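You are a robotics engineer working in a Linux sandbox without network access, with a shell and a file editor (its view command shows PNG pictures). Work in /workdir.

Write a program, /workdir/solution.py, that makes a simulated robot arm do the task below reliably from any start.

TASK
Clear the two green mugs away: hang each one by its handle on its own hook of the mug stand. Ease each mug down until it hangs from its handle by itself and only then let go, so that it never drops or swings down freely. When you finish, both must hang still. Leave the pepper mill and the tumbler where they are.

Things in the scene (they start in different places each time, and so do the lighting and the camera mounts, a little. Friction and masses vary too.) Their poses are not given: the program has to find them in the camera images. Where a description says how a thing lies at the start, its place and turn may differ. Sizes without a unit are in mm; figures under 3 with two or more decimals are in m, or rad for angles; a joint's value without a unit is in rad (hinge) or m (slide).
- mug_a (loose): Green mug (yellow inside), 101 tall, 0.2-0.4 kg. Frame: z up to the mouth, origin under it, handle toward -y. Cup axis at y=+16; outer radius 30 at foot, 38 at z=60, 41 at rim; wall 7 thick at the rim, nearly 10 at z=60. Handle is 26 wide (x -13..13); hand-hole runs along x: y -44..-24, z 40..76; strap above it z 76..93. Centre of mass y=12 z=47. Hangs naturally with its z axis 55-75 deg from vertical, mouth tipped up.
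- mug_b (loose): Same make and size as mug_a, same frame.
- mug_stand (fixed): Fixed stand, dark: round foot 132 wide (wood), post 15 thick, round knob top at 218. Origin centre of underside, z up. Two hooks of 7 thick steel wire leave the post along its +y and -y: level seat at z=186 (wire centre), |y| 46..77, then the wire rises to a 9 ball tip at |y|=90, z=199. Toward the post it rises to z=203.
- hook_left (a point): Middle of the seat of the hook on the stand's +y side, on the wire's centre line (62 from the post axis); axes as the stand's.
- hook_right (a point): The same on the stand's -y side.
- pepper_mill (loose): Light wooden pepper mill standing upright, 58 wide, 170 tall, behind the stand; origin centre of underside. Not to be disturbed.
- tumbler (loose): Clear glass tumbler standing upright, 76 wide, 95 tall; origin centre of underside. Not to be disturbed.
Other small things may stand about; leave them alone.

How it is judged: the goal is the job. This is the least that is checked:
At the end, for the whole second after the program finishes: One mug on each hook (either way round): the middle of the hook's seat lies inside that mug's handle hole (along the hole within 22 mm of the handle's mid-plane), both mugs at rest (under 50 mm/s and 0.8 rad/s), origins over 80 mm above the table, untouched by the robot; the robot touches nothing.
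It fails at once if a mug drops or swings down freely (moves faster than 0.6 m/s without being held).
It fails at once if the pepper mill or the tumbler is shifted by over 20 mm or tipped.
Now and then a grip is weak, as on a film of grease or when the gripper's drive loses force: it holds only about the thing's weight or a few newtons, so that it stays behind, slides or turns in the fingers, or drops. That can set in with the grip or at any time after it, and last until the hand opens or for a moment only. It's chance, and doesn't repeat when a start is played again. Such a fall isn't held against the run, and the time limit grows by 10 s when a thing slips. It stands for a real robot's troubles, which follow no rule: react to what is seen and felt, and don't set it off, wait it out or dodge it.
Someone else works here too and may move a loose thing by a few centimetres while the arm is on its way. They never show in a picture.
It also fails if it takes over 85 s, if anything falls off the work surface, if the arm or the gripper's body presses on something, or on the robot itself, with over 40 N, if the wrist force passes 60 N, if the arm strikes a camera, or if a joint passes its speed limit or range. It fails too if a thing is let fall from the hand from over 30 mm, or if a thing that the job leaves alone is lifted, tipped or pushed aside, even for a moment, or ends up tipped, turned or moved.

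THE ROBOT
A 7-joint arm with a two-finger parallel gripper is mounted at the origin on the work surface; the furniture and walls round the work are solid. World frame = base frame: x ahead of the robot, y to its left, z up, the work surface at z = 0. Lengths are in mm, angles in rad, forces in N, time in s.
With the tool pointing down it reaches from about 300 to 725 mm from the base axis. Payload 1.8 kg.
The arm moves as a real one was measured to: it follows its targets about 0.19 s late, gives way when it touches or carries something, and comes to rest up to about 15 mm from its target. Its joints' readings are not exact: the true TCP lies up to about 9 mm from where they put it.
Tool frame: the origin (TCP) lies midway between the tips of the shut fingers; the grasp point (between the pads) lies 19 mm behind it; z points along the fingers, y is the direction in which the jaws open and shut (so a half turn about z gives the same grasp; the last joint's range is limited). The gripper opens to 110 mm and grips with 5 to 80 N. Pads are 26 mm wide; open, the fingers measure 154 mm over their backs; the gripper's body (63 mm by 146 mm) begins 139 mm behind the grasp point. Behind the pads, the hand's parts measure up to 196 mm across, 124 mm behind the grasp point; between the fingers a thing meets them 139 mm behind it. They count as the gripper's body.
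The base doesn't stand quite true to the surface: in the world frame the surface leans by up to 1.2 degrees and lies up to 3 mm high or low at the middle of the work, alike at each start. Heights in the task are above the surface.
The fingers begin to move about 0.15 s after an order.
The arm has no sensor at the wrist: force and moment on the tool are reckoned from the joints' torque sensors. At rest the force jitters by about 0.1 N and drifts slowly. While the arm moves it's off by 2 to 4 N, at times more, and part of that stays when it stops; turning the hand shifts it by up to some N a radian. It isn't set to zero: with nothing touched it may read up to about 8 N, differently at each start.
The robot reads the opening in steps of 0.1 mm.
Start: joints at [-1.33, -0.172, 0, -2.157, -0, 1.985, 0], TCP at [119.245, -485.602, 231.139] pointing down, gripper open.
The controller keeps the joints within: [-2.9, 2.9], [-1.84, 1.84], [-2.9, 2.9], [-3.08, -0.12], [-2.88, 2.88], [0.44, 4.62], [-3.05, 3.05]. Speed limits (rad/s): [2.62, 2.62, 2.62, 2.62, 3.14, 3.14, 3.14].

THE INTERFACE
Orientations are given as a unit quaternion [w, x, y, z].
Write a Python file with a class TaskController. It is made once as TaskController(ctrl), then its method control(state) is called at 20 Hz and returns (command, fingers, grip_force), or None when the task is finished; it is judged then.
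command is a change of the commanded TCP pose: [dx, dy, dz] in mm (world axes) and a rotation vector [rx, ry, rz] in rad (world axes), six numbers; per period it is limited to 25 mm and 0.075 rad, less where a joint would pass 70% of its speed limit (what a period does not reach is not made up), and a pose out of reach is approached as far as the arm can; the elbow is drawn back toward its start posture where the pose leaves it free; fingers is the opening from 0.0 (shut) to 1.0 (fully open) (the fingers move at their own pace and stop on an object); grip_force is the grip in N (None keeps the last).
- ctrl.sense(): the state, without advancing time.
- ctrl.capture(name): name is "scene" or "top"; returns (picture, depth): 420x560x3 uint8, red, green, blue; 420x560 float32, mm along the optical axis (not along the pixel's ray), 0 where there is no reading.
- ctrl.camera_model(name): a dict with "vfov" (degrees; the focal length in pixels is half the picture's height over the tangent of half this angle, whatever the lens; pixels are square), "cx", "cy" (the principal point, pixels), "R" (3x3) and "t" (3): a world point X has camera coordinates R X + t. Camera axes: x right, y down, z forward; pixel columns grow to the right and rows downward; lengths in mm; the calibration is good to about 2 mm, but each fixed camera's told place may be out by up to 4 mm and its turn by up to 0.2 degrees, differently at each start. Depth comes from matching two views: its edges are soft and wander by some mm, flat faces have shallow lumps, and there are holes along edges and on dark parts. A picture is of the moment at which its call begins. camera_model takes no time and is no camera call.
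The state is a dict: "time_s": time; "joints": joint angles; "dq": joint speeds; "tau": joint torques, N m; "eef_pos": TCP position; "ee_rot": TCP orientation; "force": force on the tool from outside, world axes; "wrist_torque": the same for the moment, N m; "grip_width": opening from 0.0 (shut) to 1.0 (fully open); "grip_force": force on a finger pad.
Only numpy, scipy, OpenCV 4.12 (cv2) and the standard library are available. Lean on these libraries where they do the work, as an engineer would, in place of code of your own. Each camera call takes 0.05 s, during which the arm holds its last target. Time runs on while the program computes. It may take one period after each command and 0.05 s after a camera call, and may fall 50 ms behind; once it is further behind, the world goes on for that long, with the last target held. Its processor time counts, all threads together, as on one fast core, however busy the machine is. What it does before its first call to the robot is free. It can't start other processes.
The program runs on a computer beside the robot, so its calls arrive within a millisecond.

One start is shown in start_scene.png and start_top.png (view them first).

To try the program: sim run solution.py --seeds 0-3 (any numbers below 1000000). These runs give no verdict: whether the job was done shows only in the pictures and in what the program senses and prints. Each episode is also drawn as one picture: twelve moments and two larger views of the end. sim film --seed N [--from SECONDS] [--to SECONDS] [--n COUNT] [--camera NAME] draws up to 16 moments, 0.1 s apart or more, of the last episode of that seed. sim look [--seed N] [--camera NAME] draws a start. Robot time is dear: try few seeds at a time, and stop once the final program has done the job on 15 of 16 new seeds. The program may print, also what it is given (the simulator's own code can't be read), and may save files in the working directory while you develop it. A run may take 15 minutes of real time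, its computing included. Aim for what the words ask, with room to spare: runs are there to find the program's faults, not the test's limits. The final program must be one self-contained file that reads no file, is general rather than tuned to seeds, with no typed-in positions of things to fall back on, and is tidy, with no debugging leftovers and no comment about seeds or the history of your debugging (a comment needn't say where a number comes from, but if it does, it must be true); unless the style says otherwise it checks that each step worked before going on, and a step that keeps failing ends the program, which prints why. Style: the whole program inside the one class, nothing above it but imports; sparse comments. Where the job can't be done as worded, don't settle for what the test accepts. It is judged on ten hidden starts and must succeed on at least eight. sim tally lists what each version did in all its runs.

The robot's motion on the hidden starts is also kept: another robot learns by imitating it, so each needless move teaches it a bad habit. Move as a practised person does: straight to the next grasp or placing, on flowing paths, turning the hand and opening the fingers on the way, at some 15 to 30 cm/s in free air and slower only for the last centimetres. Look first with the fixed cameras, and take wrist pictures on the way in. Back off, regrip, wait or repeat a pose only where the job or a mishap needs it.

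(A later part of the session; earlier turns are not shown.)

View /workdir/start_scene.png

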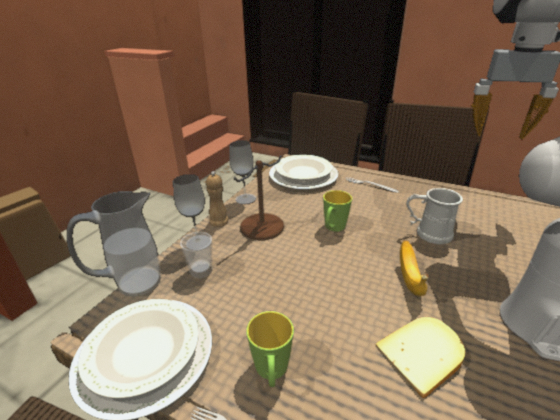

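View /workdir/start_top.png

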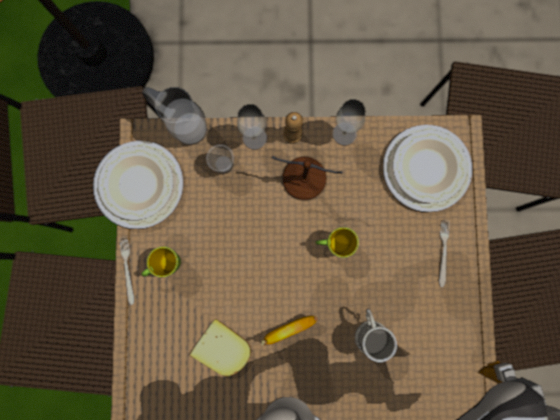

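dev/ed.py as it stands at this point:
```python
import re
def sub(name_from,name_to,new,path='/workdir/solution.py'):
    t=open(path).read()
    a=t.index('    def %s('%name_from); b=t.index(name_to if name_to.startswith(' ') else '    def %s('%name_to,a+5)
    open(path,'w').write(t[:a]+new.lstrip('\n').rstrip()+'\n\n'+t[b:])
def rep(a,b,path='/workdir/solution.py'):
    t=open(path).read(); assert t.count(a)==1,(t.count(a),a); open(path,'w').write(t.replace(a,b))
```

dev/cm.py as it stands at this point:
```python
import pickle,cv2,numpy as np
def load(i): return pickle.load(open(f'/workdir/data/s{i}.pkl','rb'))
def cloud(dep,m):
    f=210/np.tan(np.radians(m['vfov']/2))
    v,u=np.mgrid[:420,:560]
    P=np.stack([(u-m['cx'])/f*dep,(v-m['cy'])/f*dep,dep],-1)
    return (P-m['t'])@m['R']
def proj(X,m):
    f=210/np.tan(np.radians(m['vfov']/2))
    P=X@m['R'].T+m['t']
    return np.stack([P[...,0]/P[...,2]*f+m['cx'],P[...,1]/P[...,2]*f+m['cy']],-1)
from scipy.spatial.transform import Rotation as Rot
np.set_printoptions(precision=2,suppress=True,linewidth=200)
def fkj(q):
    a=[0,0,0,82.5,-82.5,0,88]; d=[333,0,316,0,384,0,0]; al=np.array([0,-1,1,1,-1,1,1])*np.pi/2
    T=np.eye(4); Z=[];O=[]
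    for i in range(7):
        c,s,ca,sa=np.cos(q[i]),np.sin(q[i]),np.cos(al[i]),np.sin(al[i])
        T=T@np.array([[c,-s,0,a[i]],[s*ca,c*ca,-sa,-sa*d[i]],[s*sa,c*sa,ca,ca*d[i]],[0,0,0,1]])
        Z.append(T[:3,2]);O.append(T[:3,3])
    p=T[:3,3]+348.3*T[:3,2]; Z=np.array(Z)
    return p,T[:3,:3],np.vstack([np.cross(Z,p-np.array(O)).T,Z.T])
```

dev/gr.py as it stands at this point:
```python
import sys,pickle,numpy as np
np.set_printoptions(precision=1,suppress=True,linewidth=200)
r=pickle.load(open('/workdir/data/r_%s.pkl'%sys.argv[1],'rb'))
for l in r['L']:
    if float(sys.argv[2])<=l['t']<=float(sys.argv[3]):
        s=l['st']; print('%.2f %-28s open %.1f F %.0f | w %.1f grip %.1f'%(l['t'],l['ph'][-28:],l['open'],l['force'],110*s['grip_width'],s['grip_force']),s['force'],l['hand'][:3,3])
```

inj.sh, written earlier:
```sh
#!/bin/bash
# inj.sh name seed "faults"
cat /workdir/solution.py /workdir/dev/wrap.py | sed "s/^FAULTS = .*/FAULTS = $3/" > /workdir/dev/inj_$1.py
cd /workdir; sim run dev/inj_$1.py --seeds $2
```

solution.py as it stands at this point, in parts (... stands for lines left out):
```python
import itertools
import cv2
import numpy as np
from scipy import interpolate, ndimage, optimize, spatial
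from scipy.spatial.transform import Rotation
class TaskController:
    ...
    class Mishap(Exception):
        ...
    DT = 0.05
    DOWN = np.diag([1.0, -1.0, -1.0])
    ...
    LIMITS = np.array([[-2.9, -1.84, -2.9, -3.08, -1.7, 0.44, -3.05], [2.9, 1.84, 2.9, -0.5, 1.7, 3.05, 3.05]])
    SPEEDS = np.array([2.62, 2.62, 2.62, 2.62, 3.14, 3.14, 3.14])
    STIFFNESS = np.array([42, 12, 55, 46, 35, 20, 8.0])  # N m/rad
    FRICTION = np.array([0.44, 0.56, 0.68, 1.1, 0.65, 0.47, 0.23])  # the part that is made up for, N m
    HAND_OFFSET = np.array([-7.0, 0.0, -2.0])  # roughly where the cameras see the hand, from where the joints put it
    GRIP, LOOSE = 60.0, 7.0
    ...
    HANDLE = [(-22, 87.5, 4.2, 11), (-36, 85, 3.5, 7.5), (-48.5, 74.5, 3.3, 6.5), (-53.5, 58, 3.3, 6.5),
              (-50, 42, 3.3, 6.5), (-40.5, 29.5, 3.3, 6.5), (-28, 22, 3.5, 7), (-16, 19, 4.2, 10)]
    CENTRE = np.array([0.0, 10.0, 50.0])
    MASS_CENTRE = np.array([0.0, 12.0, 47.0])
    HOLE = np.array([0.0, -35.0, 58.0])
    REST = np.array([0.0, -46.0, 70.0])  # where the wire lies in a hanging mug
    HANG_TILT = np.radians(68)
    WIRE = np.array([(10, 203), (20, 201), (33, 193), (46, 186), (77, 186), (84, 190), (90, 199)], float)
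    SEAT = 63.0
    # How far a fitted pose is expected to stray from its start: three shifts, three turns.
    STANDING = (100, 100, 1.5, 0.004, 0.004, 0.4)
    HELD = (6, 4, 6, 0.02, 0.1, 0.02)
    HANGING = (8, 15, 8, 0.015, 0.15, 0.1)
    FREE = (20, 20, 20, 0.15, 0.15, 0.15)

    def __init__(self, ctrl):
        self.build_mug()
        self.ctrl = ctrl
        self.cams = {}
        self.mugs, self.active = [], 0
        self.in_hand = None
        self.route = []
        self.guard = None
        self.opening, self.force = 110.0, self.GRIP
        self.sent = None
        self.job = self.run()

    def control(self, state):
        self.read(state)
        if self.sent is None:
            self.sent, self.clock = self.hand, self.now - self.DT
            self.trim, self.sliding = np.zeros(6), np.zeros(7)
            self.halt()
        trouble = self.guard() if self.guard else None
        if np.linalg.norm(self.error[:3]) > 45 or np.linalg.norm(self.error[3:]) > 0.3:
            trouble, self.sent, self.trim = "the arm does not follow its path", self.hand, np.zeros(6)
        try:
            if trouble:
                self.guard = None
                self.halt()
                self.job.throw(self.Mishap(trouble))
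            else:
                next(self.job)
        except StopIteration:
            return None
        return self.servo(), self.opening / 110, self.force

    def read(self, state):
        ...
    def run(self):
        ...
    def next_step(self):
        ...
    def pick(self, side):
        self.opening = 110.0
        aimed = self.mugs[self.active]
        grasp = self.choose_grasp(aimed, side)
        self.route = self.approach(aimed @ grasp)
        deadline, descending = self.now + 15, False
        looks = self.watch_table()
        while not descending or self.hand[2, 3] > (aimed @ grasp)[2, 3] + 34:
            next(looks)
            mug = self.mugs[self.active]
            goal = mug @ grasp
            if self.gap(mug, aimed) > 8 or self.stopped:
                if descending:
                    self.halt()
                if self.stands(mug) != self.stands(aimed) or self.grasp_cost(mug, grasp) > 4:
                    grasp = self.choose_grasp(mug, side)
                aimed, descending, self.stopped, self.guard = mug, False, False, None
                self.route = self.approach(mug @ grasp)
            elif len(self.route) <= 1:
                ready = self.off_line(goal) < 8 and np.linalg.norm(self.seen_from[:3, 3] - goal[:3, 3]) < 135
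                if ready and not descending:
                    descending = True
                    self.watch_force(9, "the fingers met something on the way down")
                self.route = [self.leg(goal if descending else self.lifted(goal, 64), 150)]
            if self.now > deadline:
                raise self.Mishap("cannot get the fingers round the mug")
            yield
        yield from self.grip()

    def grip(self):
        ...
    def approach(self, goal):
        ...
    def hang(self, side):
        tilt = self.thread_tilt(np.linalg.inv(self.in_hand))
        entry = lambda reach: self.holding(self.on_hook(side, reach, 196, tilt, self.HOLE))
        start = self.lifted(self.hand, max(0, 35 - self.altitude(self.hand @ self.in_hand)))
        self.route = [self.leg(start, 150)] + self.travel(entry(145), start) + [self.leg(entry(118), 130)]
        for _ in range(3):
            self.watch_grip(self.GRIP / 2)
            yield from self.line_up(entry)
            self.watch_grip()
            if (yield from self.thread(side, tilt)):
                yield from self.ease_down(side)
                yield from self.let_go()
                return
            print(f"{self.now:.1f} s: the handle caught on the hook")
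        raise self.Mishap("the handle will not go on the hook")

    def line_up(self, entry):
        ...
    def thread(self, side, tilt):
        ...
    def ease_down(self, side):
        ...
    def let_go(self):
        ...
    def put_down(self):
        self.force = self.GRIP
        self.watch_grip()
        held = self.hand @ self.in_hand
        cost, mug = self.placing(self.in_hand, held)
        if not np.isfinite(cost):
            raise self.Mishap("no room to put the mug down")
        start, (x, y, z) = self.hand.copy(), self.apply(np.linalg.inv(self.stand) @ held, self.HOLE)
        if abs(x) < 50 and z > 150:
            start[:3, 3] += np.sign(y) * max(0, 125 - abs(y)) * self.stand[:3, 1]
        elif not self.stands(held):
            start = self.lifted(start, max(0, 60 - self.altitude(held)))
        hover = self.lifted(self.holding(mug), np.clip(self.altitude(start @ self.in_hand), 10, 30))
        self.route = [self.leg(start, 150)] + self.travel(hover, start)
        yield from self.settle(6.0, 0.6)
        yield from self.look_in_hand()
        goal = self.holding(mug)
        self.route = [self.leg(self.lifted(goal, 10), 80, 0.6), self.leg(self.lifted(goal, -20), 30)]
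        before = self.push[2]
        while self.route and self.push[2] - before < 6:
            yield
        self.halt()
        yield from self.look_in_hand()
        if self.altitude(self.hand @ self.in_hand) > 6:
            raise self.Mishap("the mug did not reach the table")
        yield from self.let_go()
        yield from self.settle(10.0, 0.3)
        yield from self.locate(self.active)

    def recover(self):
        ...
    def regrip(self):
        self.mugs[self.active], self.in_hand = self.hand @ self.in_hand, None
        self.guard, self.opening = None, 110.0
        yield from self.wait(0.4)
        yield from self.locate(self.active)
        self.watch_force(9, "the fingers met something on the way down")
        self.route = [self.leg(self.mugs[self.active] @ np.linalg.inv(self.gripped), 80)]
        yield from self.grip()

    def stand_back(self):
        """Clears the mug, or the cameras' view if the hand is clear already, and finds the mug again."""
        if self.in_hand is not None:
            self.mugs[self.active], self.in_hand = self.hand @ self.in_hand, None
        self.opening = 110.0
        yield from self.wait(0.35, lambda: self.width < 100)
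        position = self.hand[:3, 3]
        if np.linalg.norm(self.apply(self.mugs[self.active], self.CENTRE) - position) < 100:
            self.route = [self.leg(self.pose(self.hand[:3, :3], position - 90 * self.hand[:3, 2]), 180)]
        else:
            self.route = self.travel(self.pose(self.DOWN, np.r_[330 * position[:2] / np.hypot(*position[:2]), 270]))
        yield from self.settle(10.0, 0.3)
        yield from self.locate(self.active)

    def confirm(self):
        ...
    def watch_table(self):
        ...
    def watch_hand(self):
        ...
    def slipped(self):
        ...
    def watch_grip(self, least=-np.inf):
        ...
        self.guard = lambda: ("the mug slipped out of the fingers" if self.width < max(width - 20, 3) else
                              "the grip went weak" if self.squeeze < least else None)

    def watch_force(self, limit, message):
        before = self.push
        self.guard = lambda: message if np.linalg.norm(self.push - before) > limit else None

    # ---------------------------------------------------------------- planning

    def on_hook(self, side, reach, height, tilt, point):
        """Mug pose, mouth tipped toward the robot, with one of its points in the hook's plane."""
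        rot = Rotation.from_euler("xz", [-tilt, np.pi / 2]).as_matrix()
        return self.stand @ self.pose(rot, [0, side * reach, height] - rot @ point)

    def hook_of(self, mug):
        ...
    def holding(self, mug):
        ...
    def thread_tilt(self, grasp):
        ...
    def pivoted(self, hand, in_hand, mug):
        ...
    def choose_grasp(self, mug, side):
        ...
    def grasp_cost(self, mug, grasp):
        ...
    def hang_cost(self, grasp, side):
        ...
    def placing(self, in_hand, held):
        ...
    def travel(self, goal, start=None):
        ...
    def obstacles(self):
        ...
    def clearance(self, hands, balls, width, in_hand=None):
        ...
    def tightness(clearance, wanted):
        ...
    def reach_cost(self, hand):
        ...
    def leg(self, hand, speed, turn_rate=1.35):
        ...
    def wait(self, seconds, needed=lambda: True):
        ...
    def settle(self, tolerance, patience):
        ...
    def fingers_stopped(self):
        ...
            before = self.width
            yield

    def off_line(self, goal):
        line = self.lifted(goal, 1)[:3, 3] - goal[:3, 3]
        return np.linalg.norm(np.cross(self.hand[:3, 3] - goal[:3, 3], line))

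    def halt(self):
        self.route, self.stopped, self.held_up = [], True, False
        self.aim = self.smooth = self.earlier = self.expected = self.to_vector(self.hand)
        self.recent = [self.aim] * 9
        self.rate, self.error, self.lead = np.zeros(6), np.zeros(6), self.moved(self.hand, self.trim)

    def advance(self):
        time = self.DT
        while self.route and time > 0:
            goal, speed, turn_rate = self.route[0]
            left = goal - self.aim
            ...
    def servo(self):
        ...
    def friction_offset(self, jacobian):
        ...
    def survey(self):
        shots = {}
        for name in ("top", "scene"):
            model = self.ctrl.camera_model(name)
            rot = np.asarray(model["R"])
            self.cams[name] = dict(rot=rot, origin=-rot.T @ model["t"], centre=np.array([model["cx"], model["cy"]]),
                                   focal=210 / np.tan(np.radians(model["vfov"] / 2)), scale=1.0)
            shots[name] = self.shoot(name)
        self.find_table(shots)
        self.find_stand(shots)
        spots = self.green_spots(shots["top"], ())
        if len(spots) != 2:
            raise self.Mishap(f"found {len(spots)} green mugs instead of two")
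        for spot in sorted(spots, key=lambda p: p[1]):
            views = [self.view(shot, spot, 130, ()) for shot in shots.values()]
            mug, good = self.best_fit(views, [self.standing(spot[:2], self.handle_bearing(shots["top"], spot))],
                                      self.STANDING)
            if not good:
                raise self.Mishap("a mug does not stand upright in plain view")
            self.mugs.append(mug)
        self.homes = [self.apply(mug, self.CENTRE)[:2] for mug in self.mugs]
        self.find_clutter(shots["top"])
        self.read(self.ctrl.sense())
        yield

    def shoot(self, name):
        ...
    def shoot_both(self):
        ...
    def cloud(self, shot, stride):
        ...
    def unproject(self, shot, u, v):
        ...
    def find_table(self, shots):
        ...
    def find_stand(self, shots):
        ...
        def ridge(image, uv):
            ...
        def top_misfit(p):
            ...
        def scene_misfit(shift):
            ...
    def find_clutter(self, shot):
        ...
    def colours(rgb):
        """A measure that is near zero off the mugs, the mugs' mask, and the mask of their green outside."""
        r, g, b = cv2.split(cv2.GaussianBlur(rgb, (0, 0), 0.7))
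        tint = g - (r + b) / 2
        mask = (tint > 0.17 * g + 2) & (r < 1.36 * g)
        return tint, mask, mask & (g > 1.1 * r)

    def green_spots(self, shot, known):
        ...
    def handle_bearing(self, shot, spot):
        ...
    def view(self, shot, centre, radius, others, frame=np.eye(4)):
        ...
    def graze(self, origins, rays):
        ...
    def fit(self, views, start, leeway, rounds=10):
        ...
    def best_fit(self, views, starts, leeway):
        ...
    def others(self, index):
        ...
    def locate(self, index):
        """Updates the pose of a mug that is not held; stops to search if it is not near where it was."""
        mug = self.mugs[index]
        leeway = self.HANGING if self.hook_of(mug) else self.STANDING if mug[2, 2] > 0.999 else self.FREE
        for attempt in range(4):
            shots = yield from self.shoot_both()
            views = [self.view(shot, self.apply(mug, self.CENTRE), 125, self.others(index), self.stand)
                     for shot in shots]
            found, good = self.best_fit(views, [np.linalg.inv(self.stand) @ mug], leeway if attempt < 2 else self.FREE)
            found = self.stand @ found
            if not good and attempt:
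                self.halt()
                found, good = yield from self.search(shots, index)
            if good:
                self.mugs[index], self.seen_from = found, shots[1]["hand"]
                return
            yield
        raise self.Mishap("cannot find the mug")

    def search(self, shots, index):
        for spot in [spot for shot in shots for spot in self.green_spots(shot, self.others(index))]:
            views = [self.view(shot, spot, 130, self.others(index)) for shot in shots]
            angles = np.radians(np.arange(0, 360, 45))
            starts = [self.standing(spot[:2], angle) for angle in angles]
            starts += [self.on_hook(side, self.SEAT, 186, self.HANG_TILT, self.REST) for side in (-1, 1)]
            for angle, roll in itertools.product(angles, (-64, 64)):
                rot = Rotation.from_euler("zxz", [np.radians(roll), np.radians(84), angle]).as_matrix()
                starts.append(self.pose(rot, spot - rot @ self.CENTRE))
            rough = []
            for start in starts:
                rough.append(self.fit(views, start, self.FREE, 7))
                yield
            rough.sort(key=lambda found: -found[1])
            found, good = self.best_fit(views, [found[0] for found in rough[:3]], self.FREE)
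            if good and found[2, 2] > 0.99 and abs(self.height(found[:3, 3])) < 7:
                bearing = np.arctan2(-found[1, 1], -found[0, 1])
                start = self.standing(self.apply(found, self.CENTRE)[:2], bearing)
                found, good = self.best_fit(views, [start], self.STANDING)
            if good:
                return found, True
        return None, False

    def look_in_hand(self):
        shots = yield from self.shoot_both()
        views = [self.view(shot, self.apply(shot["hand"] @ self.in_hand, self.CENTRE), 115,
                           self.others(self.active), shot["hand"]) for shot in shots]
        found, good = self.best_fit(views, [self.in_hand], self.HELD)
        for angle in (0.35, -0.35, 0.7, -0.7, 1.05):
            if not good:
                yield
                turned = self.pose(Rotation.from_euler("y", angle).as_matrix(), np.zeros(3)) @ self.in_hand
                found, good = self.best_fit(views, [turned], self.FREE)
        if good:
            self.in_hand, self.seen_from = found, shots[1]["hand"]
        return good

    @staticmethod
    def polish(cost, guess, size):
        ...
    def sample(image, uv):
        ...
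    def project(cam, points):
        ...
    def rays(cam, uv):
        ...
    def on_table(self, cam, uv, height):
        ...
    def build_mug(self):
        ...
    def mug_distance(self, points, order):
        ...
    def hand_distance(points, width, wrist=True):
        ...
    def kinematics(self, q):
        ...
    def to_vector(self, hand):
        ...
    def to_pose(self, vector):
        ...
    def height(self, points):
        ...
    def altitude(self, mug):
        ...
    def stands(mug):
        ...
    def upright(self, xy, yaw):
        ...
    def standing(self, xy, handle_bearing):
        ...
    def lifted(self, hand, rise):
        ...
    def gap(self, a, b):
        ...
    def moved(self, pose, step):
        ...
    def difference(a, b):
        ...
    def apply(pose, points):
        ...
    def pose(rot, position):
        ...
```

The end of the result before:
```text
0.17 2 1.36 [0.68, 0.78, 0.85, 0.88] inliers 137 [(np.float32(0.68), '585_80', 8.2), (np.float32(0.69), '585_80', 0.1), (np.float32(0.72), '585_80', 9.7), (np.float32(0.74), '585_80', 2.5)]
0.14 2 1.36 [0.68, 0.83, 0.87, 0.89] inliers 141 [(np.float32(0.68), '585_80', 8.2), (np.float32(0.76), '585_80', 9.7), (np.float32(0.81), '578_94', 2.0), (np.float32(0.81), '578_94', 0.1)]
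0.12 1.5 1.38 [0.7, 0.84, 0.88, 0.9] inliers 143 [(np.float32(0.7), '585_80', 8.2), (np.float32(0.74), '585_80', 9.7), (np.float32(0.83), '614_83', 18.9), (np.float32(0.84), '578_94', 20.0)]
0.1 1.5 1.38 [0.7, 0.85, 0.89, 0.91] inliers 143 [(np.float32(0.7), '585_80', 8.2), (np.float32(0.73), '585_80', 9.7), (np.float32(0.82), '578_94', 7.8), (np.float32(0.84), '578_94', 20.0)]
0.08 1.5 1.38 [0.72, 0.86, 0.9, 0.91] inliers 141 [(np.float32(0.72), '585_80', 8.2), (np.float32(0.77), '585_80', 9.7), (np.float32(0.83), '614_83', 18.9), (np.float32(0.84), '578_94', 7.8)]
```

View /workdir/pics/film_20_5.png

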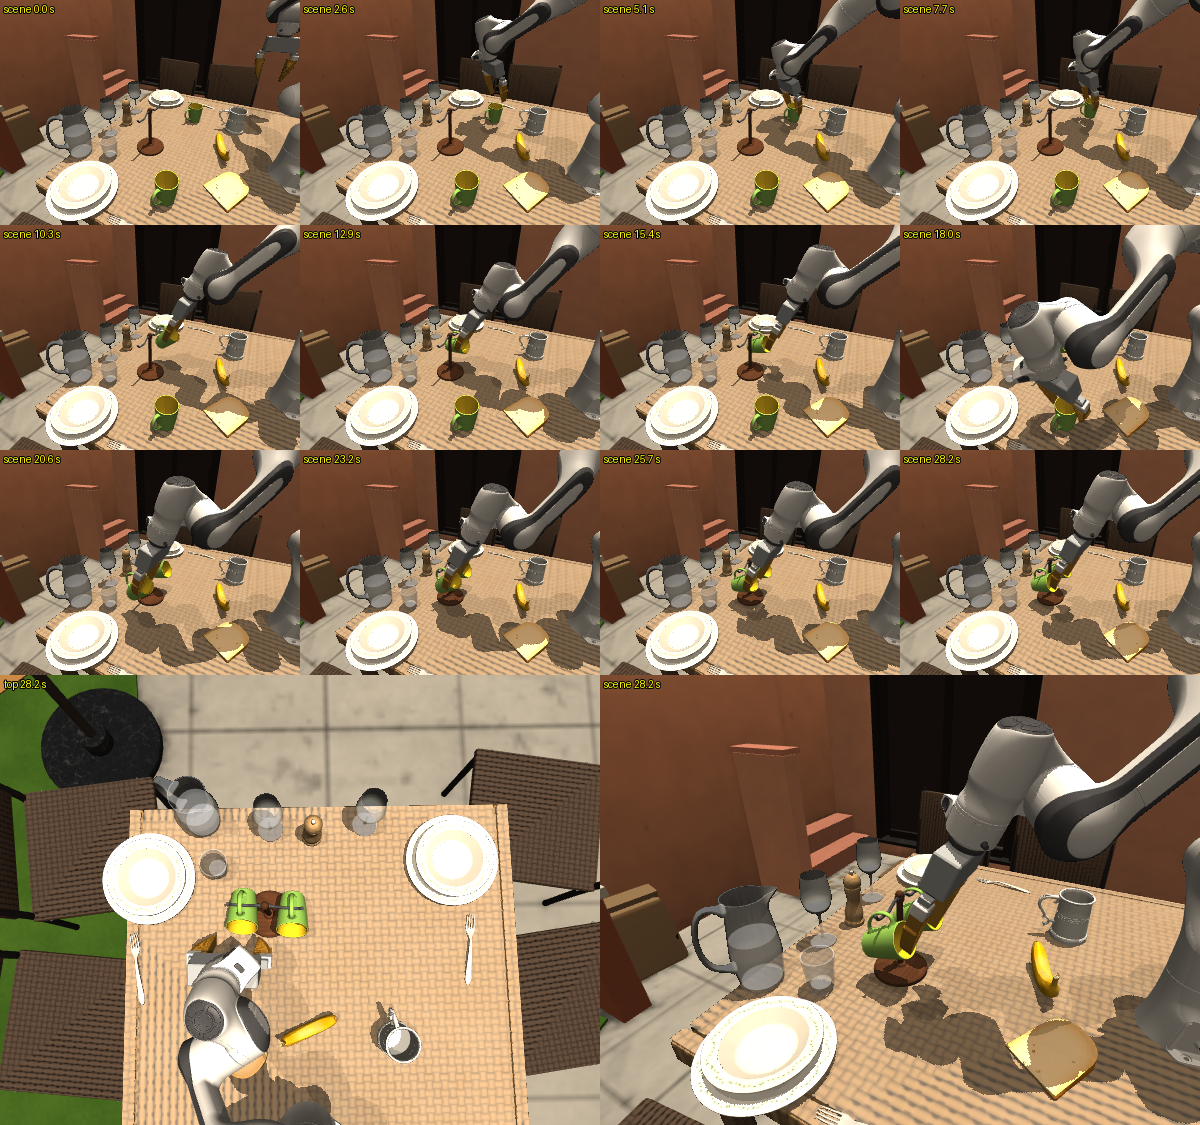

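```bash
cd /workdir/dev && cat > e9.py <<'E'
from ed import *
rep("mask = (tint > 0.17 * g + 2) & (r < 1.36 * g)","mask = (tint > 0.11 * g + 1.5) & (r < 1.38 * g)")
rep("STANDING = (100, 100, 1.5, 0.004, 0.004, 0.4)","STANDING = (100, 100, 1.5, 0.004, 0.004, 0.15)")
rep("HELD = (6, 4, 6, 0.02, 0.1, 0.02)","HELD = (6, 4, 6, 0.02, 0.1, 0.04)")
rep("HANGING = (8, 15, 8, 0.015, 0.15, 0.1)","HANGING = (5, 12, 3, 0.015, 0.06, 0.1)")
sub('best_fit','others','''
    def best_fit(self, views, starts, leeway, share=0.7):
        """The best of the fits, and its score if it explains enough of the outline, else zero."""
        mug, score = max((self.fit(views, start, leeway) for start in starts), key=lambda found: found[1])
        return mug, score * (score > max(22, share * sum(len(view[0]) for view in views)))
''')
rep('''            found, good = self.best_fit(views, [np.linalg.inv(self.stand) @ mug], leeway if attempt < 2 else self.FREE)
            found = self.stand @ found
            if not good and attempt:
''','''            start = np.linalg.inv(self.stand) @ mug
            found, good = self.best_fit(views, [start], leeway if attempt < 2 else self.FREE)
            # A partly hidden mug's fit wanders, so the old pose stays for as long as it explains the pictures.
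            found = mug if self.fit(views, start, leeway, 1)[1] > 0.88 * good else self.stand @ found
            if not good and attempt:
''')
rep('''        for angle in (0.35, -0.35, 0.7, -0.7, 1.05):
            if not good:
                yield
                turned = self.pose(Rotation.from_euler("y", angle).as_matrix(), np.zeros(3)) @ self.in_hand
                found, good = self.best_fit(views, [turned], self.FREE)
''','''        if not good:
            yield
            turns = self.pose(Rotation.from_euler("y", [[0], [0.35], [-0.35], [0.7], [-0.7]]).as_matrix(), 0)
            found, good = self.best_fit(views, turns @ self.in_hand, self.FREE, 0.78)
''')
E
python3 e9.py; python3 - <<'E'
from cm import *
import cv2
for i in range(8):
    d=load(i); o=[]
    for n,(a,b,c_,e) in (('top',(290,310,400,450)),('scene',(270,300,300,370))):
        r,g,bl=cv2.split(cv2.GaussianBlur(d[n][0][0].astype(np.float32),(0,0),.7)); t=(g-(r+bl)/2-1.5)/g; o.append(np.percentile(t[a:b,c_:e],[50,90]).round(3).tolist())
    print(i,o)
E
python3 off.py; python3 mask.py | head -0
(./inj.sh a 0 "[dict(at='hang',delay=1.4,mode='open',dur=0.6)]" > /tmp/a.txt 2>&1; ./inj.sh b 1 "[dict(at='hang',delay=1.3,mode='soft',pad=1.2),dict(at='hang',n=3,delay=0.0,mode='open',hide=1,dur=1.0)]" > /tmp/b.txt 2>&1); cat /tmp/a.txt /tmp/b.txt
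```

```text
0 [[0.013, 0.017], [0.016, 0.021]]
1 [[0.02, 0.025], [0.022, 0.379]]
2 [[0.014, 0.018], [0.031, 0.283]]
3 [[0.003, 0.008], [0.017, 0.021]]
4 [[0.017, 0.022], [0.016, 0.219]]
5 [[0.01, 0.015], [0.013, 0.018]]
6 [[0.004, 0.008], [0.004, 0.009]]
7 [[0.01, 0.015], [0.017, 0.025]]
0 stand [580.44  78.71  -0.44] -15.5 1098 shift [array([-4.61, -1.29, -0.52]), array([2.95, 0.83, 1.22])] t 0.12
seed 0: ran (44.84 s, 0.19 s of it while the program computed)
  peaks (forces smoothed over 0.04 s; joint_speed as a share of its limit): {'wrist_N': 4.56, 'joint_speed': 0.54}
  printed:
      0.3 pick
      6.9 INJECT open
    6.9 s: the grip went weak
      6.9 recover/fingers_stopped
      7.2 recover/put_down/settle
    7.7 s: the mug slipped out of the fingers
      8.0 recover/stand_back/wait
      9.7 recover/stand_back/locate/search
      11.0 pick
      14.5 put_down/settle
      18.7 release [  29.2 -184.6  189.7] tilt 0.2
      20.6 pick
      26.9 thread: pinch [-0.5 16.7 75.3] w 76.9
      30.6 release [  3.1 -43.   72.9] tilt 64.6
      32.0 pick
      38.2 thread: pinch [ 2.5 15.7 81.6] w 77.0
      41.4 release [ -2.3 -44.1  72.1] tilt 65.3
    Both mugs hang.
    log 580_78 t=43.5
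      mug hook -1 tilt 65.5 seat in mug [  6.4 -44.6  72.2]
      mug hook 1 tilt 65.3 seat in mug [ -2.3 -44.1  72.1]
seed 0 drawn, picture: /workdir/pics/film_21_0.png
1 run
seed 1: ran (38.99 s, 0.24 s of it while the program computed)
  peaks (forces smoothed over 0.04 s; joint_speed as a share of its limit): {'wrist_N': 4.27, 'joint_speed': 0.34}
  printed:
      0.3 pick
      5.8 INJECT soft
    5.9 s: the grip went weak
      5.9 recover/fingers_stopped
      6.1 recover/put_down/settle
      9.9 release [ 235.6 -217.8  199.4] tilt 1.1
      12.0 recover/put_down/locate/search
      13.4 pick
      18.6 thread: pinch [-6.3 12.6 78.3] w 76.6
      21.9 release [  1.7 -45.   70.5] tilt 68.1
      23.3 pick
      27.0 INJECT open
    27.8 s: the mug slipped in the fingers
      27.8 recover/fingers_stopped
      28.0 recover/regrip/wait
      32.4 thread: pinch [-0.7 13.3 78.7] w 74.7
      35.5 release [ -0.6 -44.7  71.9] tilt 65.8
    Both mugs hang.
    log 628_103 t=37.6
      mug hook -1 tilt 66.9 seat in mug [ -0.7 -45.2  69.7]
      mug hook 1 tilt 65.8 seat in mug [ -0.6 -44.7  71.9]
seed 1 drawn, picture: /workdir/pics/film_22_1.png
1 run
Traceback (most recent call last):
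  File "/workdir/dev/off.py", line 33, in <module>
    c.active=k; m=c.mugs[k]; t=time.process_time(); g=c.choose_grasp(m,lambda g:c.hang_cost(g,side))
                                                      ~~~~~~~~~~~~~~^^^^^^^^^^^^^^^^^^^^^^^^^^^^^^^^
  File "/workdir/solution.py", line 415, in choose_grasp
    cost += self.hang_cost(grasp, side) if self.stands(mug) else self.placing(np.linalg.inv(grasp), mug)[0]
            ~~~~~~~~~~~~~~^^^^^^^^^^^^^
  File "/workdir/solution.py", line 431, in hang_cost
    threaded = self.on_hook(side, self.SEAT, 186, self.thread_tilt(grasp), self.REST) @ grasp
               ~~~~~~~~~~~~^^^^^^^^^^^^^^^^^^^^^^^^^^^^^^^^^^^^^^^^^^^^^^^^^^^^^^^^^^
  File "/workdir/solution.py", line 376, in on_hook
    return self.stand @ self.pose(rot, [0, side * reach, height] - rot @ point)
                                           ~~~~~^~~~~~~
TypeError: unsupported operand type(s) for *: 'function' and 'float'
Exception ignored on flushing sys.stdout:
BrokenPipeError: [Errno 32] Broken pipe
```

```bash
cd /workdir && sed -i 's/c.choose_grasp(m,lambda g:c.hang_cost(g,side))/c.choose_grasp(m,side)/' dev/off.py; sim film --seed 0 --from 6.8 --to 21 --n 16; sim film --seed 1 --from 5.6 --to 14 --n 16; cd dev; python3 gr.py 628_103 5.7 13.5 | awk 'NR%3==0'
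```

```text
picture: /workdir/pics/part_3_0.png
picture: /workdir/pics/part_4_1.png
5.87 recover/fingers_stopped      open 0.0 F 60 | w 78.2 grip 5.0 [-1.8  5.2 -4.1] [ 576.9 -199.3  140.2]
6.12 recover/put_down/settle      open 0.0 F 60 | w 78.6 grip 2.4 [-0.5  6.1 -2.8] [ 584.5 -178.   145.9]
6.27 recover/put_down/settle      open 0.0 F 60 | w 79.1 grip 1.6 [-3.   5.  -4.3] [ 571.5 -203.4  138.8]
6.42 recover/put_down/settle      open 0.0 F 60 | w 79.3 grip 0.0 [-2.9  4.  -2.2] [ 571.3 -212.1  135.4]
6.57 recover/put_down/settle/wait open 0.0 F 60 | w 79.3 grip 0.0 [-0.6  4.5 -1.4] [ 577.4 -199.1  140.1]
6.72 recover/put_down/settle/wait open 0.0 F 60 | w 79.2 grip 0.0 [-1.9  4.5 -0.7] [ 577.  -182.3  139. ]
6.87 recover/put_down/settle/wait open 0.0 F 60 | w 79.0 grip 0.0 [-0.2  6.8 -0.5] [ 581.4 -174.4  127.6]
7.02 recover/put_down/settle/wait open 0.0 F 60 | w 78.8 grip 0.0 [ 1.2  4.7 -1.8] [ 589.9 -174.8  110.7]
7.27 ecover/put_down/look_in_hand open 0.0 F 60 | w 78.5 grip 0.0 [-0.7  5.3 -2.3] [ 595.  -178.6  100.6]
7.42 recover/put_down             open 0.0 F 60 | w 78.4 grip 0.0 [-1.7  4.8 -1.9] [ 596.7 -180.   105.3]
7.57 recover/put_down             open 0.0 F 60 | w 78.2 grip 0.0 [-2.   5.1 -1.9] [ 597.8 -179.2  106. ]
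7.72 recover/put_down             open 0.0 F 60 | w 78.0 grip 0.0 [-0.5  4.3 -1.5] [ 598.8 -175.1  105.9]
7.87 recover/put_down             open 0.0 F 60 | w 77.8 grip 0.0 [-0.2  4.1 -2.7] [ 602.2 -165.8  106.6]
8.02 recover/put_down             open 0.0 F 60 | w 77.5 grip 0.0 [ 0.2  4.  -2. ] [ 608.2 -156.4  110.4]
8.17 recover/put_down             open 0.0 F 60 | w 77.3 grip 0.0 [-0.2  5.  -1.6] [ 614.8 -146.8  113.6]
8.32 recover/put_down             open 0.0 F 60 | w 77.1 grip 0.0 [-1.1  3.6 -1.8] [ 622.5 -137.6  114.4]
8.47 recover/put_down             open 0.0 F 60 | w 76.8 grip 0.0 [-2.4  4.8 -1.4] [ 630.  -128.5  114.9]
8.62 recover/put_down             open 0.0 F 60 | w 76.6 grip 0.0 [-2.2  5.3 -2.2] [ 637.8 -119.2  116.5]
8.77 recover/put_down             open 0.0 F 60 | w 76.4 grip 0.0 [-0.9  6.  -2. ] [ 645.3 -110.1  118.3]
8.92 recover/put_down             open 0.0 F 60 | w 76.2 grip 0.0 [-2.8  4.9 -1.1] [ 651.7 -102.5  118.6]
9.07 recover/put_down             open 0.0 F 60 | w 76.0 grip 0.0 [-0.8  4.7 -1.4] [655.5 -97.9 116.1]
9.22 recover/put_down             open 0.0 F 60 | w 75.8 grip 0.0 [-1.1  4.9 -0.1] [654.8 -96.6 111.9]
9.37 recover/put_down             open 0.0 F 60 | w 75.6 grip 0.0 [-1.6  5.6 -0.5] [655.5 -97.  108. ]
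9.52 recover/put_down             open 0.0 F 60 | w 75.4 grip 0.0 [-0.9  5.5 -0.2] [657.  -97.4 103.9]
9.72 look_in_hand/shoot_both/wait open 0.0 F 60 | w 75.1 grip 0.0 [-1.   6.3  0.1] [656.  -97.   97.1]
9.92 recover/put_down/let_go      open 75.2 F 5 | w 74.9 grip 0.0 [-3.1  5.5 -1.6] [656.8 -97.3  96.8]
10.07 recover/put_down/let_go      open 75.7 F 5 | w 75.0 grip 0.0 [-1.8  5.  -1.9] [659.3 -97.3  99.2]
10.22 recover/put_down/let_go      open 76.2 F 5 | w 75.5 grip 0.0 [-0.7  4.6 -2.6] [658.9 -97.5  99.5]
10.37 recover/put_down/let_go      open 78.0 F 5 | w 75.9 grip 0.0 [-0.7  4.8 -2. ] [657.2 -97.4  99.4]
10.52 recover/put_down/let_go      open 89.0 F 5 | w 76.7 grip 0.0 [-0.3  5.4 -1.3] [657.2 -97.1  99.8]
10.67 recover/put_down/let_go/wait open 99.0 F 5 | w 82.2 grip 0.0 [-0.4  5.4 -2. ] [657.1 -97.2 100.6]
10.82 recover/put_down/let_go/wait open 99.0 F 5 | w 96.4 grip 0.0 [ 0.1  5.2 -2.2] [656.9 -97.4 101.1]
10.97 recover/put_down/let_go/wait open 99.0 F 5 | w 98.9 grip 0.0 [-0.5  5.8 -3.3] [655.7 -97.  103.4]
11.12 recover/put_down/let_go/wait open 99.0 F 5 | w 99.0 grip 0.0 [-1.3  5.5 -4.6] [657.4 -96.3 115. ]
11.27 recover/put_down/settle/wait open 99.0 F 5 | w 99.0 grip 0.0 [-1.2  4.8 -3.7] [659.9 -95.1 135.8]
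11.42 recover/put_down/settle/wait open 99.0 F 5 | w 99.0 grip 0.0 [-0.9  4.8 -2.2] [661.1 -93.4 160. ]
11.62 _down/locate/shoot_both/wait open 99.0 F 5 | w 99.0 grip 0.0 [-0.6  5.7 -2.2] [663.2 -91.7 183.3]
11.87 _down/locate/shoot_both/wait open 99.0 F 5 | w 99.0 grip 0.0 [-1.7  4.7 -3.7] [663.5 -91.7 188.5]
12.12 cover/put_down/locate/search open 99.0 F 5 | w 99.0 grip 0.0 [-1.1  4.2 -3.1] [663.1 -91.8 188.5]
12.27 cover/put_down/locate/search open 99.0 F 5 | w 99.0 grip 0.0 [-1.2  4.4 -3. ] [663.  -91.8 188.7]
12.42 cover/put_down/locate/search open 99.0 F 5 | w 99.0 grip 0.0 [-1.4  4.1 -2.4] [663.2 -91.9 189.2]
12.57 cover/put_down/locate/search open 99.0 F 5 | w 99.0 grip 0.0 [-1.5  4.5 -2. ] [663.2 -92.  189.2]
12.72 cover/put_down/locate/search open 99.0 F 5 | w 99.0 grip 0.0 [-1.8  4.8 -1.7] [663.2 -91.8 189.2]
12.87 cover/put_down/locate/search open 99.0 F 5 | w 99.0 grip 0.0 [-1.9  4.8 -1.8] [663.2 -91.8 189.2]
13.02 cover/put_down/locate/search open 99.0 F 5 | w 99.0 grip 0.0 [-1.7  4.5 -1.6] [663.2 -91.9 189.2]
13.17 cover/put_down/locate/search open 99.0 F 5 | w 99.0 grip 0.0 [-1.8  4.8 -1.6] [663.1 -91.9 189.2]
13.32 cover/put_down/locate/search open 99.0 F 5 | w 99.0 grip 0.0 [-1.8  4.8 -1.4] [663.1 -91.8 189.2]
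13.47 pick                         open 110.0 F 5 | w 99.0 grip 0.0 [-1.4  4.8 -1.3] [663.1 -91.8 189.3]
```

View /workdir/pics/part_3_0.png

View /workdir/pics/part_4_1.png

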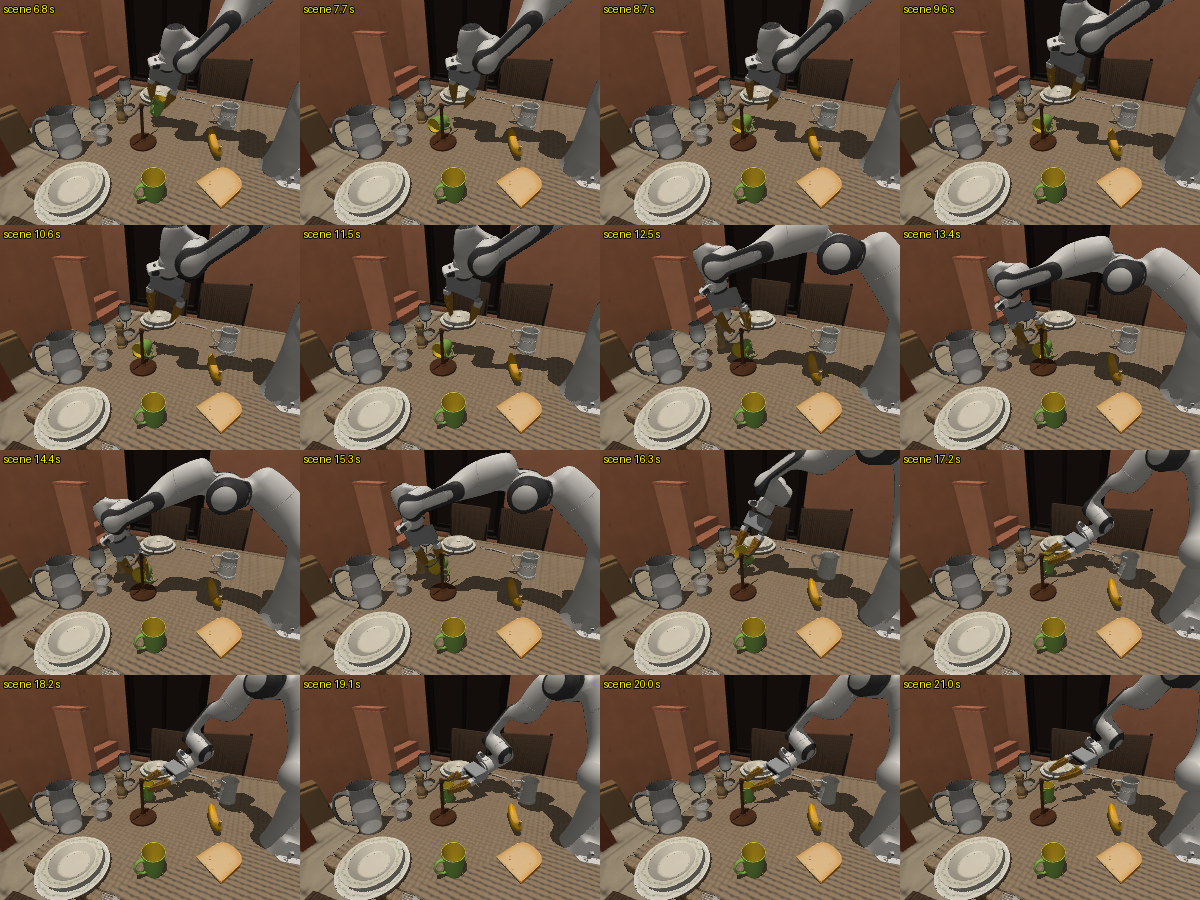

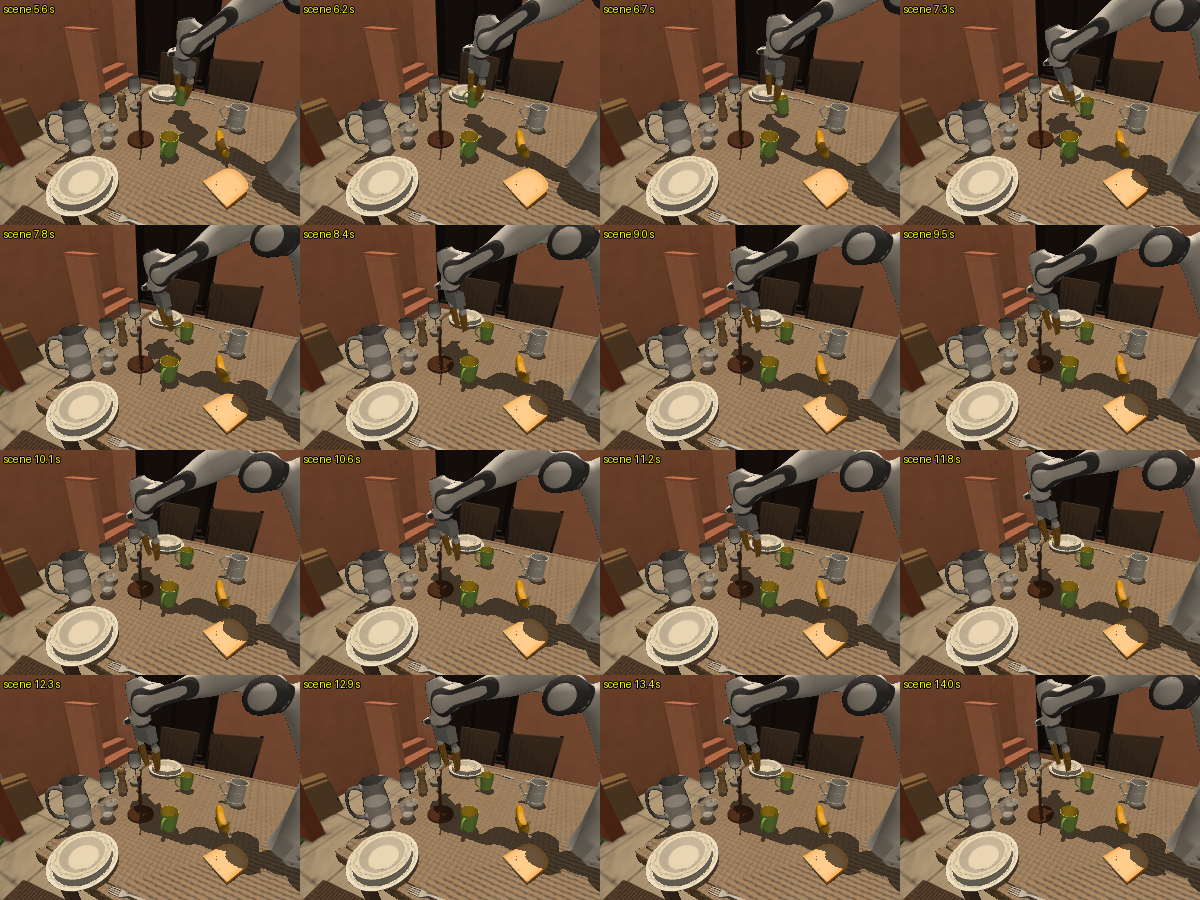

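```bash
cd /workdir/dev && cat > e10.py <<'E'
from ed import *
rep('''            trouble, self.sent, self.trim = "the arm does not follow its path", self.hand, np.zeros(6)
        try:
            if trouble:
                self.guard = None
                self.halt()
                self.job.throw''','''            trouble, self.sent, self.trim = "the arm does not follow its path", self.hand, np.zeros(6)
            self.halt()
        try:
            if trouble:
                self.job.throw''')
rep('''        self.guard = None
        self.halt()
        try:
            yield from self.fingers_stopped()
            if self.in_hand is None or self.width < 4:
''','''        self.guard = None
        self.brake()
        try:
            yield from self.fingers_stopped()
            if self.in_hand is None or self.width < 4 or self.squeeze < 0.3:
''')
sub('watch_grip','    # ---------------------------------------------------------------- planning','''
    def watch_grip(self, firm=0.0):
        def guard():
            if self.width < least or self.squeeze < 0.3:
                return "the mug slipped out of the fingers"
            if self.squeeze < firm:
                return "the grip went weak"
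        self.guard, least = guard, max(self.width - 20, 4)

    def watch_contact(self):
        def guard():
            if np.linalg.norm(self.push - before) > 9:
                self.halt()
                return "the fingers met something on the way down"
        self.guard, before = guard, self.push
''')
t=open('/workdir/solution.py').read().replace('self.watch_force(9, "the fingers met something on the way down")','self.watch_contact()'); open('/workdir/solution.py','w').write(t)
rep('''    def halt(self):
        self.route, self.stopped, self.held_up = [], True, False
        self.aim = self.smooth = self.earlier = self.expected = self.to_vector(self.hand)
        self.recent = [self.aim] * 9
        self.rate, self.error, self.lead = np.zeros(6), np.zeros(6), self.moved(self.hand, self.trim)
''','''    def brake(self):
        """Lets the arm coast to a stop."""
        self.route, self.stopped = [], True
        self.aim, self.recent = self.smooth, [self.smooth] * 9

    def halt(self):
        """Pulls the target back to where the hand is."""
        self.smooth = self.earlier = self.expected = self.to_vector(self.hand)
        self.rate, self.error, self.lead = np.zeros(6), np.zeros(6), self.moved(self.hand, self.trim)
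        self.held_up = False
        self.brake()
''')
rep('''        start = self.lifted(self.hand, max(0, 35 - self.altitude(self.hand @ self.in_hand)))
''','''        start = self.to_pose(self.aim)
        start = self.lifted(start, max(0, 35 - self.altitude(start @ self.in_hand)))
''')
rep('''        held = self.hand @ self.in_hand
        cost, mug''','''        start = self.to_pose(self.aim)
        held = start @ self.in_hand
        cost, mug''')
rep('''        start, (x, y, z) = self.hand.copy(), self.apply(np.linalg.inv(self.stand) @ held, self.HOLE)
''','''        x, y, z = self.apply(np.linalg.inv(self.stand) @ held, self.HOLE)
''')
rep('''        position = self.hand[:3, 3]
        if np.linalg.norm(self.apply(self.mugs[self.active], self.CENTRE) - position) < 100:
            self.route = [self.leg(self.pose(self.hand[:3, :3], position - 90 * self.hand[:3, 2]), 180)]
''','''        hand = self.to_pose(self.aim)
        position = hand[:3, 3]
        if np.linalg.norm(self.apply(self.mugs[self.active], self.CENTRE) - position) < 100:
            self.route = [self.leg(self.pose(hand[:3, :3], position - 90 * hand[:3, 2]), 180)]
''')
rep('''            if not good and attempt:
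                self.halt()
''','''            if not good and attempt:
                self.brake()
''')
rep('''            for start in starts:
                rough.append(self.fit(views, start, self.FREE, 7))
                yield
''','''            for k in range(0, len(starts), 4):
                rough += [self.fit(views, start, self.FREE, 7) for start in starts[k:k + 4]]
                yield
''')
rep('''        if good:
            self.in_hand, self.seen_from = found, shots[1]["hand"]
        return good
''','''        held = good and self.mug_distance(np.linalg.inv(found)[:3, 3], 1) < 25
        if held:
            self.in_hand, self.seen_from = found, shots[1]["hand"]
        return held
''')
E
python3 e10.py; python3 off.py; ./inj.sh a 3 "[dict(at='hang',delay=1.0,mode='soft',pad=3.0),dict(at='thread',n=2,delay=1.2,mode='open',dur=0.7)]"; ./inj.sh b 7 "[dict(at='hang',delay=2.0,mode='open',dur=0.7),dict(at='thread',n=2,delay=0.3,mode='soft',pad=2.0)]"
```

```text
0 stand [580.44  78.71  -0.44] -15.5 1098 shift [array([-4.61, -1.29, -0.52]), array([2.95, 0.83, 1.22])] t 0.13
    [ 610.41 -102.81   -3.04] 131.2 lean 20 bearing 0 hang 0.4 clear 40 t 0.01
    [419.69 336.78   7.83] 54.5 lean 20 bearing 0 hang 0.4 clear 50 t 0.01
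1 stand [628.32 103.91   0.07] 25.7 1136 shift [array([0.64, 0.64, 0.14]), array([-0.41, -0.41,  0.22])] t 0.13
    [ 503.41 -336.75   -6.34] 67.5 lean 20 bearing 0 hang 0.4 clear 41 t 0.01
    [468.89 142.83   3.54] 89.1 lean 20 bearing 0 hang 0.4 clear 19 t 0.03
2 stand [629.78  72.68  -2.24] -6.0 1095 shift [array([-3.1 ,  1.4 , -0.35]), array([ 1.98, -0.9 ,  3.12])] t 0.14
    [ 471.77 -190.22   -5.18] 38.1 lean 20 bearing 0 hang 0.6 clear 49 t 0.01
    [401.38 200.11   2.71] 69.2 lean 20 bearing 0 hang 0.4 clear 50 t 0.01
3 stand [614.96  83.92  -0.68] 8.3 1145 shift [array([1.19, 1.2 , 0.23]), array([-0.76, -0.77,  0.43])] t 0.13
    [ 500.14 -220.43   -2.33] 48.1 lean 20 bearing 0 hang 0.5 clear 39 t 0.01
    [517.76 212.3    2.43] 71.5 lean 20 bearing 15 hang 3.4 clear 18 t 0.10
4 stand [618.34 -64.21  -1.93] -20.1 1076 shift [array([1.84, 0.21, 0.21]), array([-1.17, -0.14, -0.76])] t 0.13
    [ 510.19 -134.8     0.49] 65.4 lean 30 bearing 45 hang 0.3 clear 17 t 0.09
    [427.68 245.33   6.79] 97.4 lean 20 bearing 0 hang 0.4 clear 50 t 0.01
5 stand [578.1   94.48   0.11] -3.9 1090 shift [array([2.96, 1.78, 0.45]), array([-1.89, -1.14,  0.15])] t 0.12
    [ 466.57 -225.98   -0.07] 52.8 lean 20 bearing 0 hang 0.9 clear 50 t 0.01
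    [397.92 334.71   5.23] 75.1 lean 20 bearing 0 hang 0.4 clear 50 t 0.01
6 stand [585.48  80.79   0.37] 3.5 1120 shift [array([1.4 , 0.61, 0.2 ]), array([-0.9 , -0.39, -0.12])] t 0.12
    [ 490.36 -262.4    -3.43] 115.9 lean 20 bearing 0 hang 1.0 clear 50 t 0.01
    [426.96 348.05   7.36] 74.8 lean 20 bearing 0 hang 0.6 clear 50 t 0.01
7 stand [609.94  29.13  -2.27] -15.3 1190 shift [array([-3.12,  0.4 , -0.36]), array([ 2.  , -0.26,  2.27])] t 0.13
    [ 499.06 -154.07   -2.11] 131.3 lean 20 bearing -180 hang 0.5 clear 28 t 0.01
    [406.68 247.8    5.51] 53.1 lean 20 bearing 0 hang 0.4 clear 37 t 0.01
seed 3: ran (33.79 s, 0.44 s of it while the program computed)
  peaks (forces smoothed over 0.04 s; joint_speed as a share of its limit): {'wrist_N': 15.03, 'joint_speed': 0.71}; upsets: ['mug_a was moved 25 mm at 1.5 s']
  printed:
      0.3 pick
      5.3 INJECT soft
    5.4 s: the grip went weak
      5.4 recover/fingers_stopped
      5.6 recover/put_down/settle
    5.9 s: the mug slipped out of the fingers
      5.9 recover/stand_back/wait
      7.6 pick
    11.8 s: the fingers closed to 0 mm, not round the cup
      11.8 recover/fingers_stopped
      11.8 recover/stand_back/wait
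      13.7 pick
      18.9 put_down/settle
    23.3 s: the mug did not reach the table
      23.3 recover/fingers_stopped
      23.5 recover/put_down/settle
    25.5 s: the mug did not reach the table
      25.8 recover/put_down/settle
    27.2 s: the mug did not reach the table
      27.5 recover/put_down/settle
    28.9 s: the mug did not reach the table
      29.2 recover/put_down/settle
    30.7 s: the mug did not reach the table
      31.0 recover/put_down/settle
    32.4 s: the mug did not reach the table
    Stopped: too many failed attempts.
    log 614_83 t=32.4
      mug hook None tilt 83.9 seat in mug [ -16.1 -257.1   14.2]
      mug hook None tilt 0.9 seat in mug [-105.1   35.4  185.6]
seed 3 drawn, picture: /workdir/pics/film_23_3.png
1 run
seed 7: ran (42.08 s, 0.23 s of it while the program computed)
  peaks (forces smoothed over 0.04 s; joint_speed as a share of its limit): {'wrist_N': 4.58, 'joint_speed': 0.39}
  printed:
      0.3 pick
    5.6 s: the grip went weak
      5.6 recover/fingers_stopped
      5.9 recover/regrip/wait
      7.5 INJECT open
    7.5 s: the grip went weak
      7.5 recover/fingers_stopped
    7.7 s: the mug slipped out of the fingers
      7.8 recover/stand_back/wait
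      9.2 pick
      14.9 thread: pinch [-3.5 12.3 79.2] w 74.9
      19.1 release [  0.5 -42.8  77. ] tilt 63.8
      20.5 pick
      26.3 thread: pinch [ 0.1 14.1 78.4] w 75.1
      26.6 INJECT soft
    27.7 s: the mug slipped out of the fingers
      27.7 recover/fingers_stopped
      27.8 recover/stand_back/wait
      29.4 recover/stand_back/locate/search
      29.8 pick
      34.9 thread: pinch [-2.1 15.4 78.8] w 75.2
      38.2 release [ -2.1 -43.5  70.8] tilt 66.8
    Both mugs hang.
    log 610_29 t=40.7
      mug hook -1 tilt 63.7 seat in mug [  0.8 -43.4  71.9]
      mug hook 1 tilt 64.2 seat in mug [ -2.1 -44.9  72.4]
seed 7 drawn, picture: /workdir/pics/film_24_7.png
1 run
```

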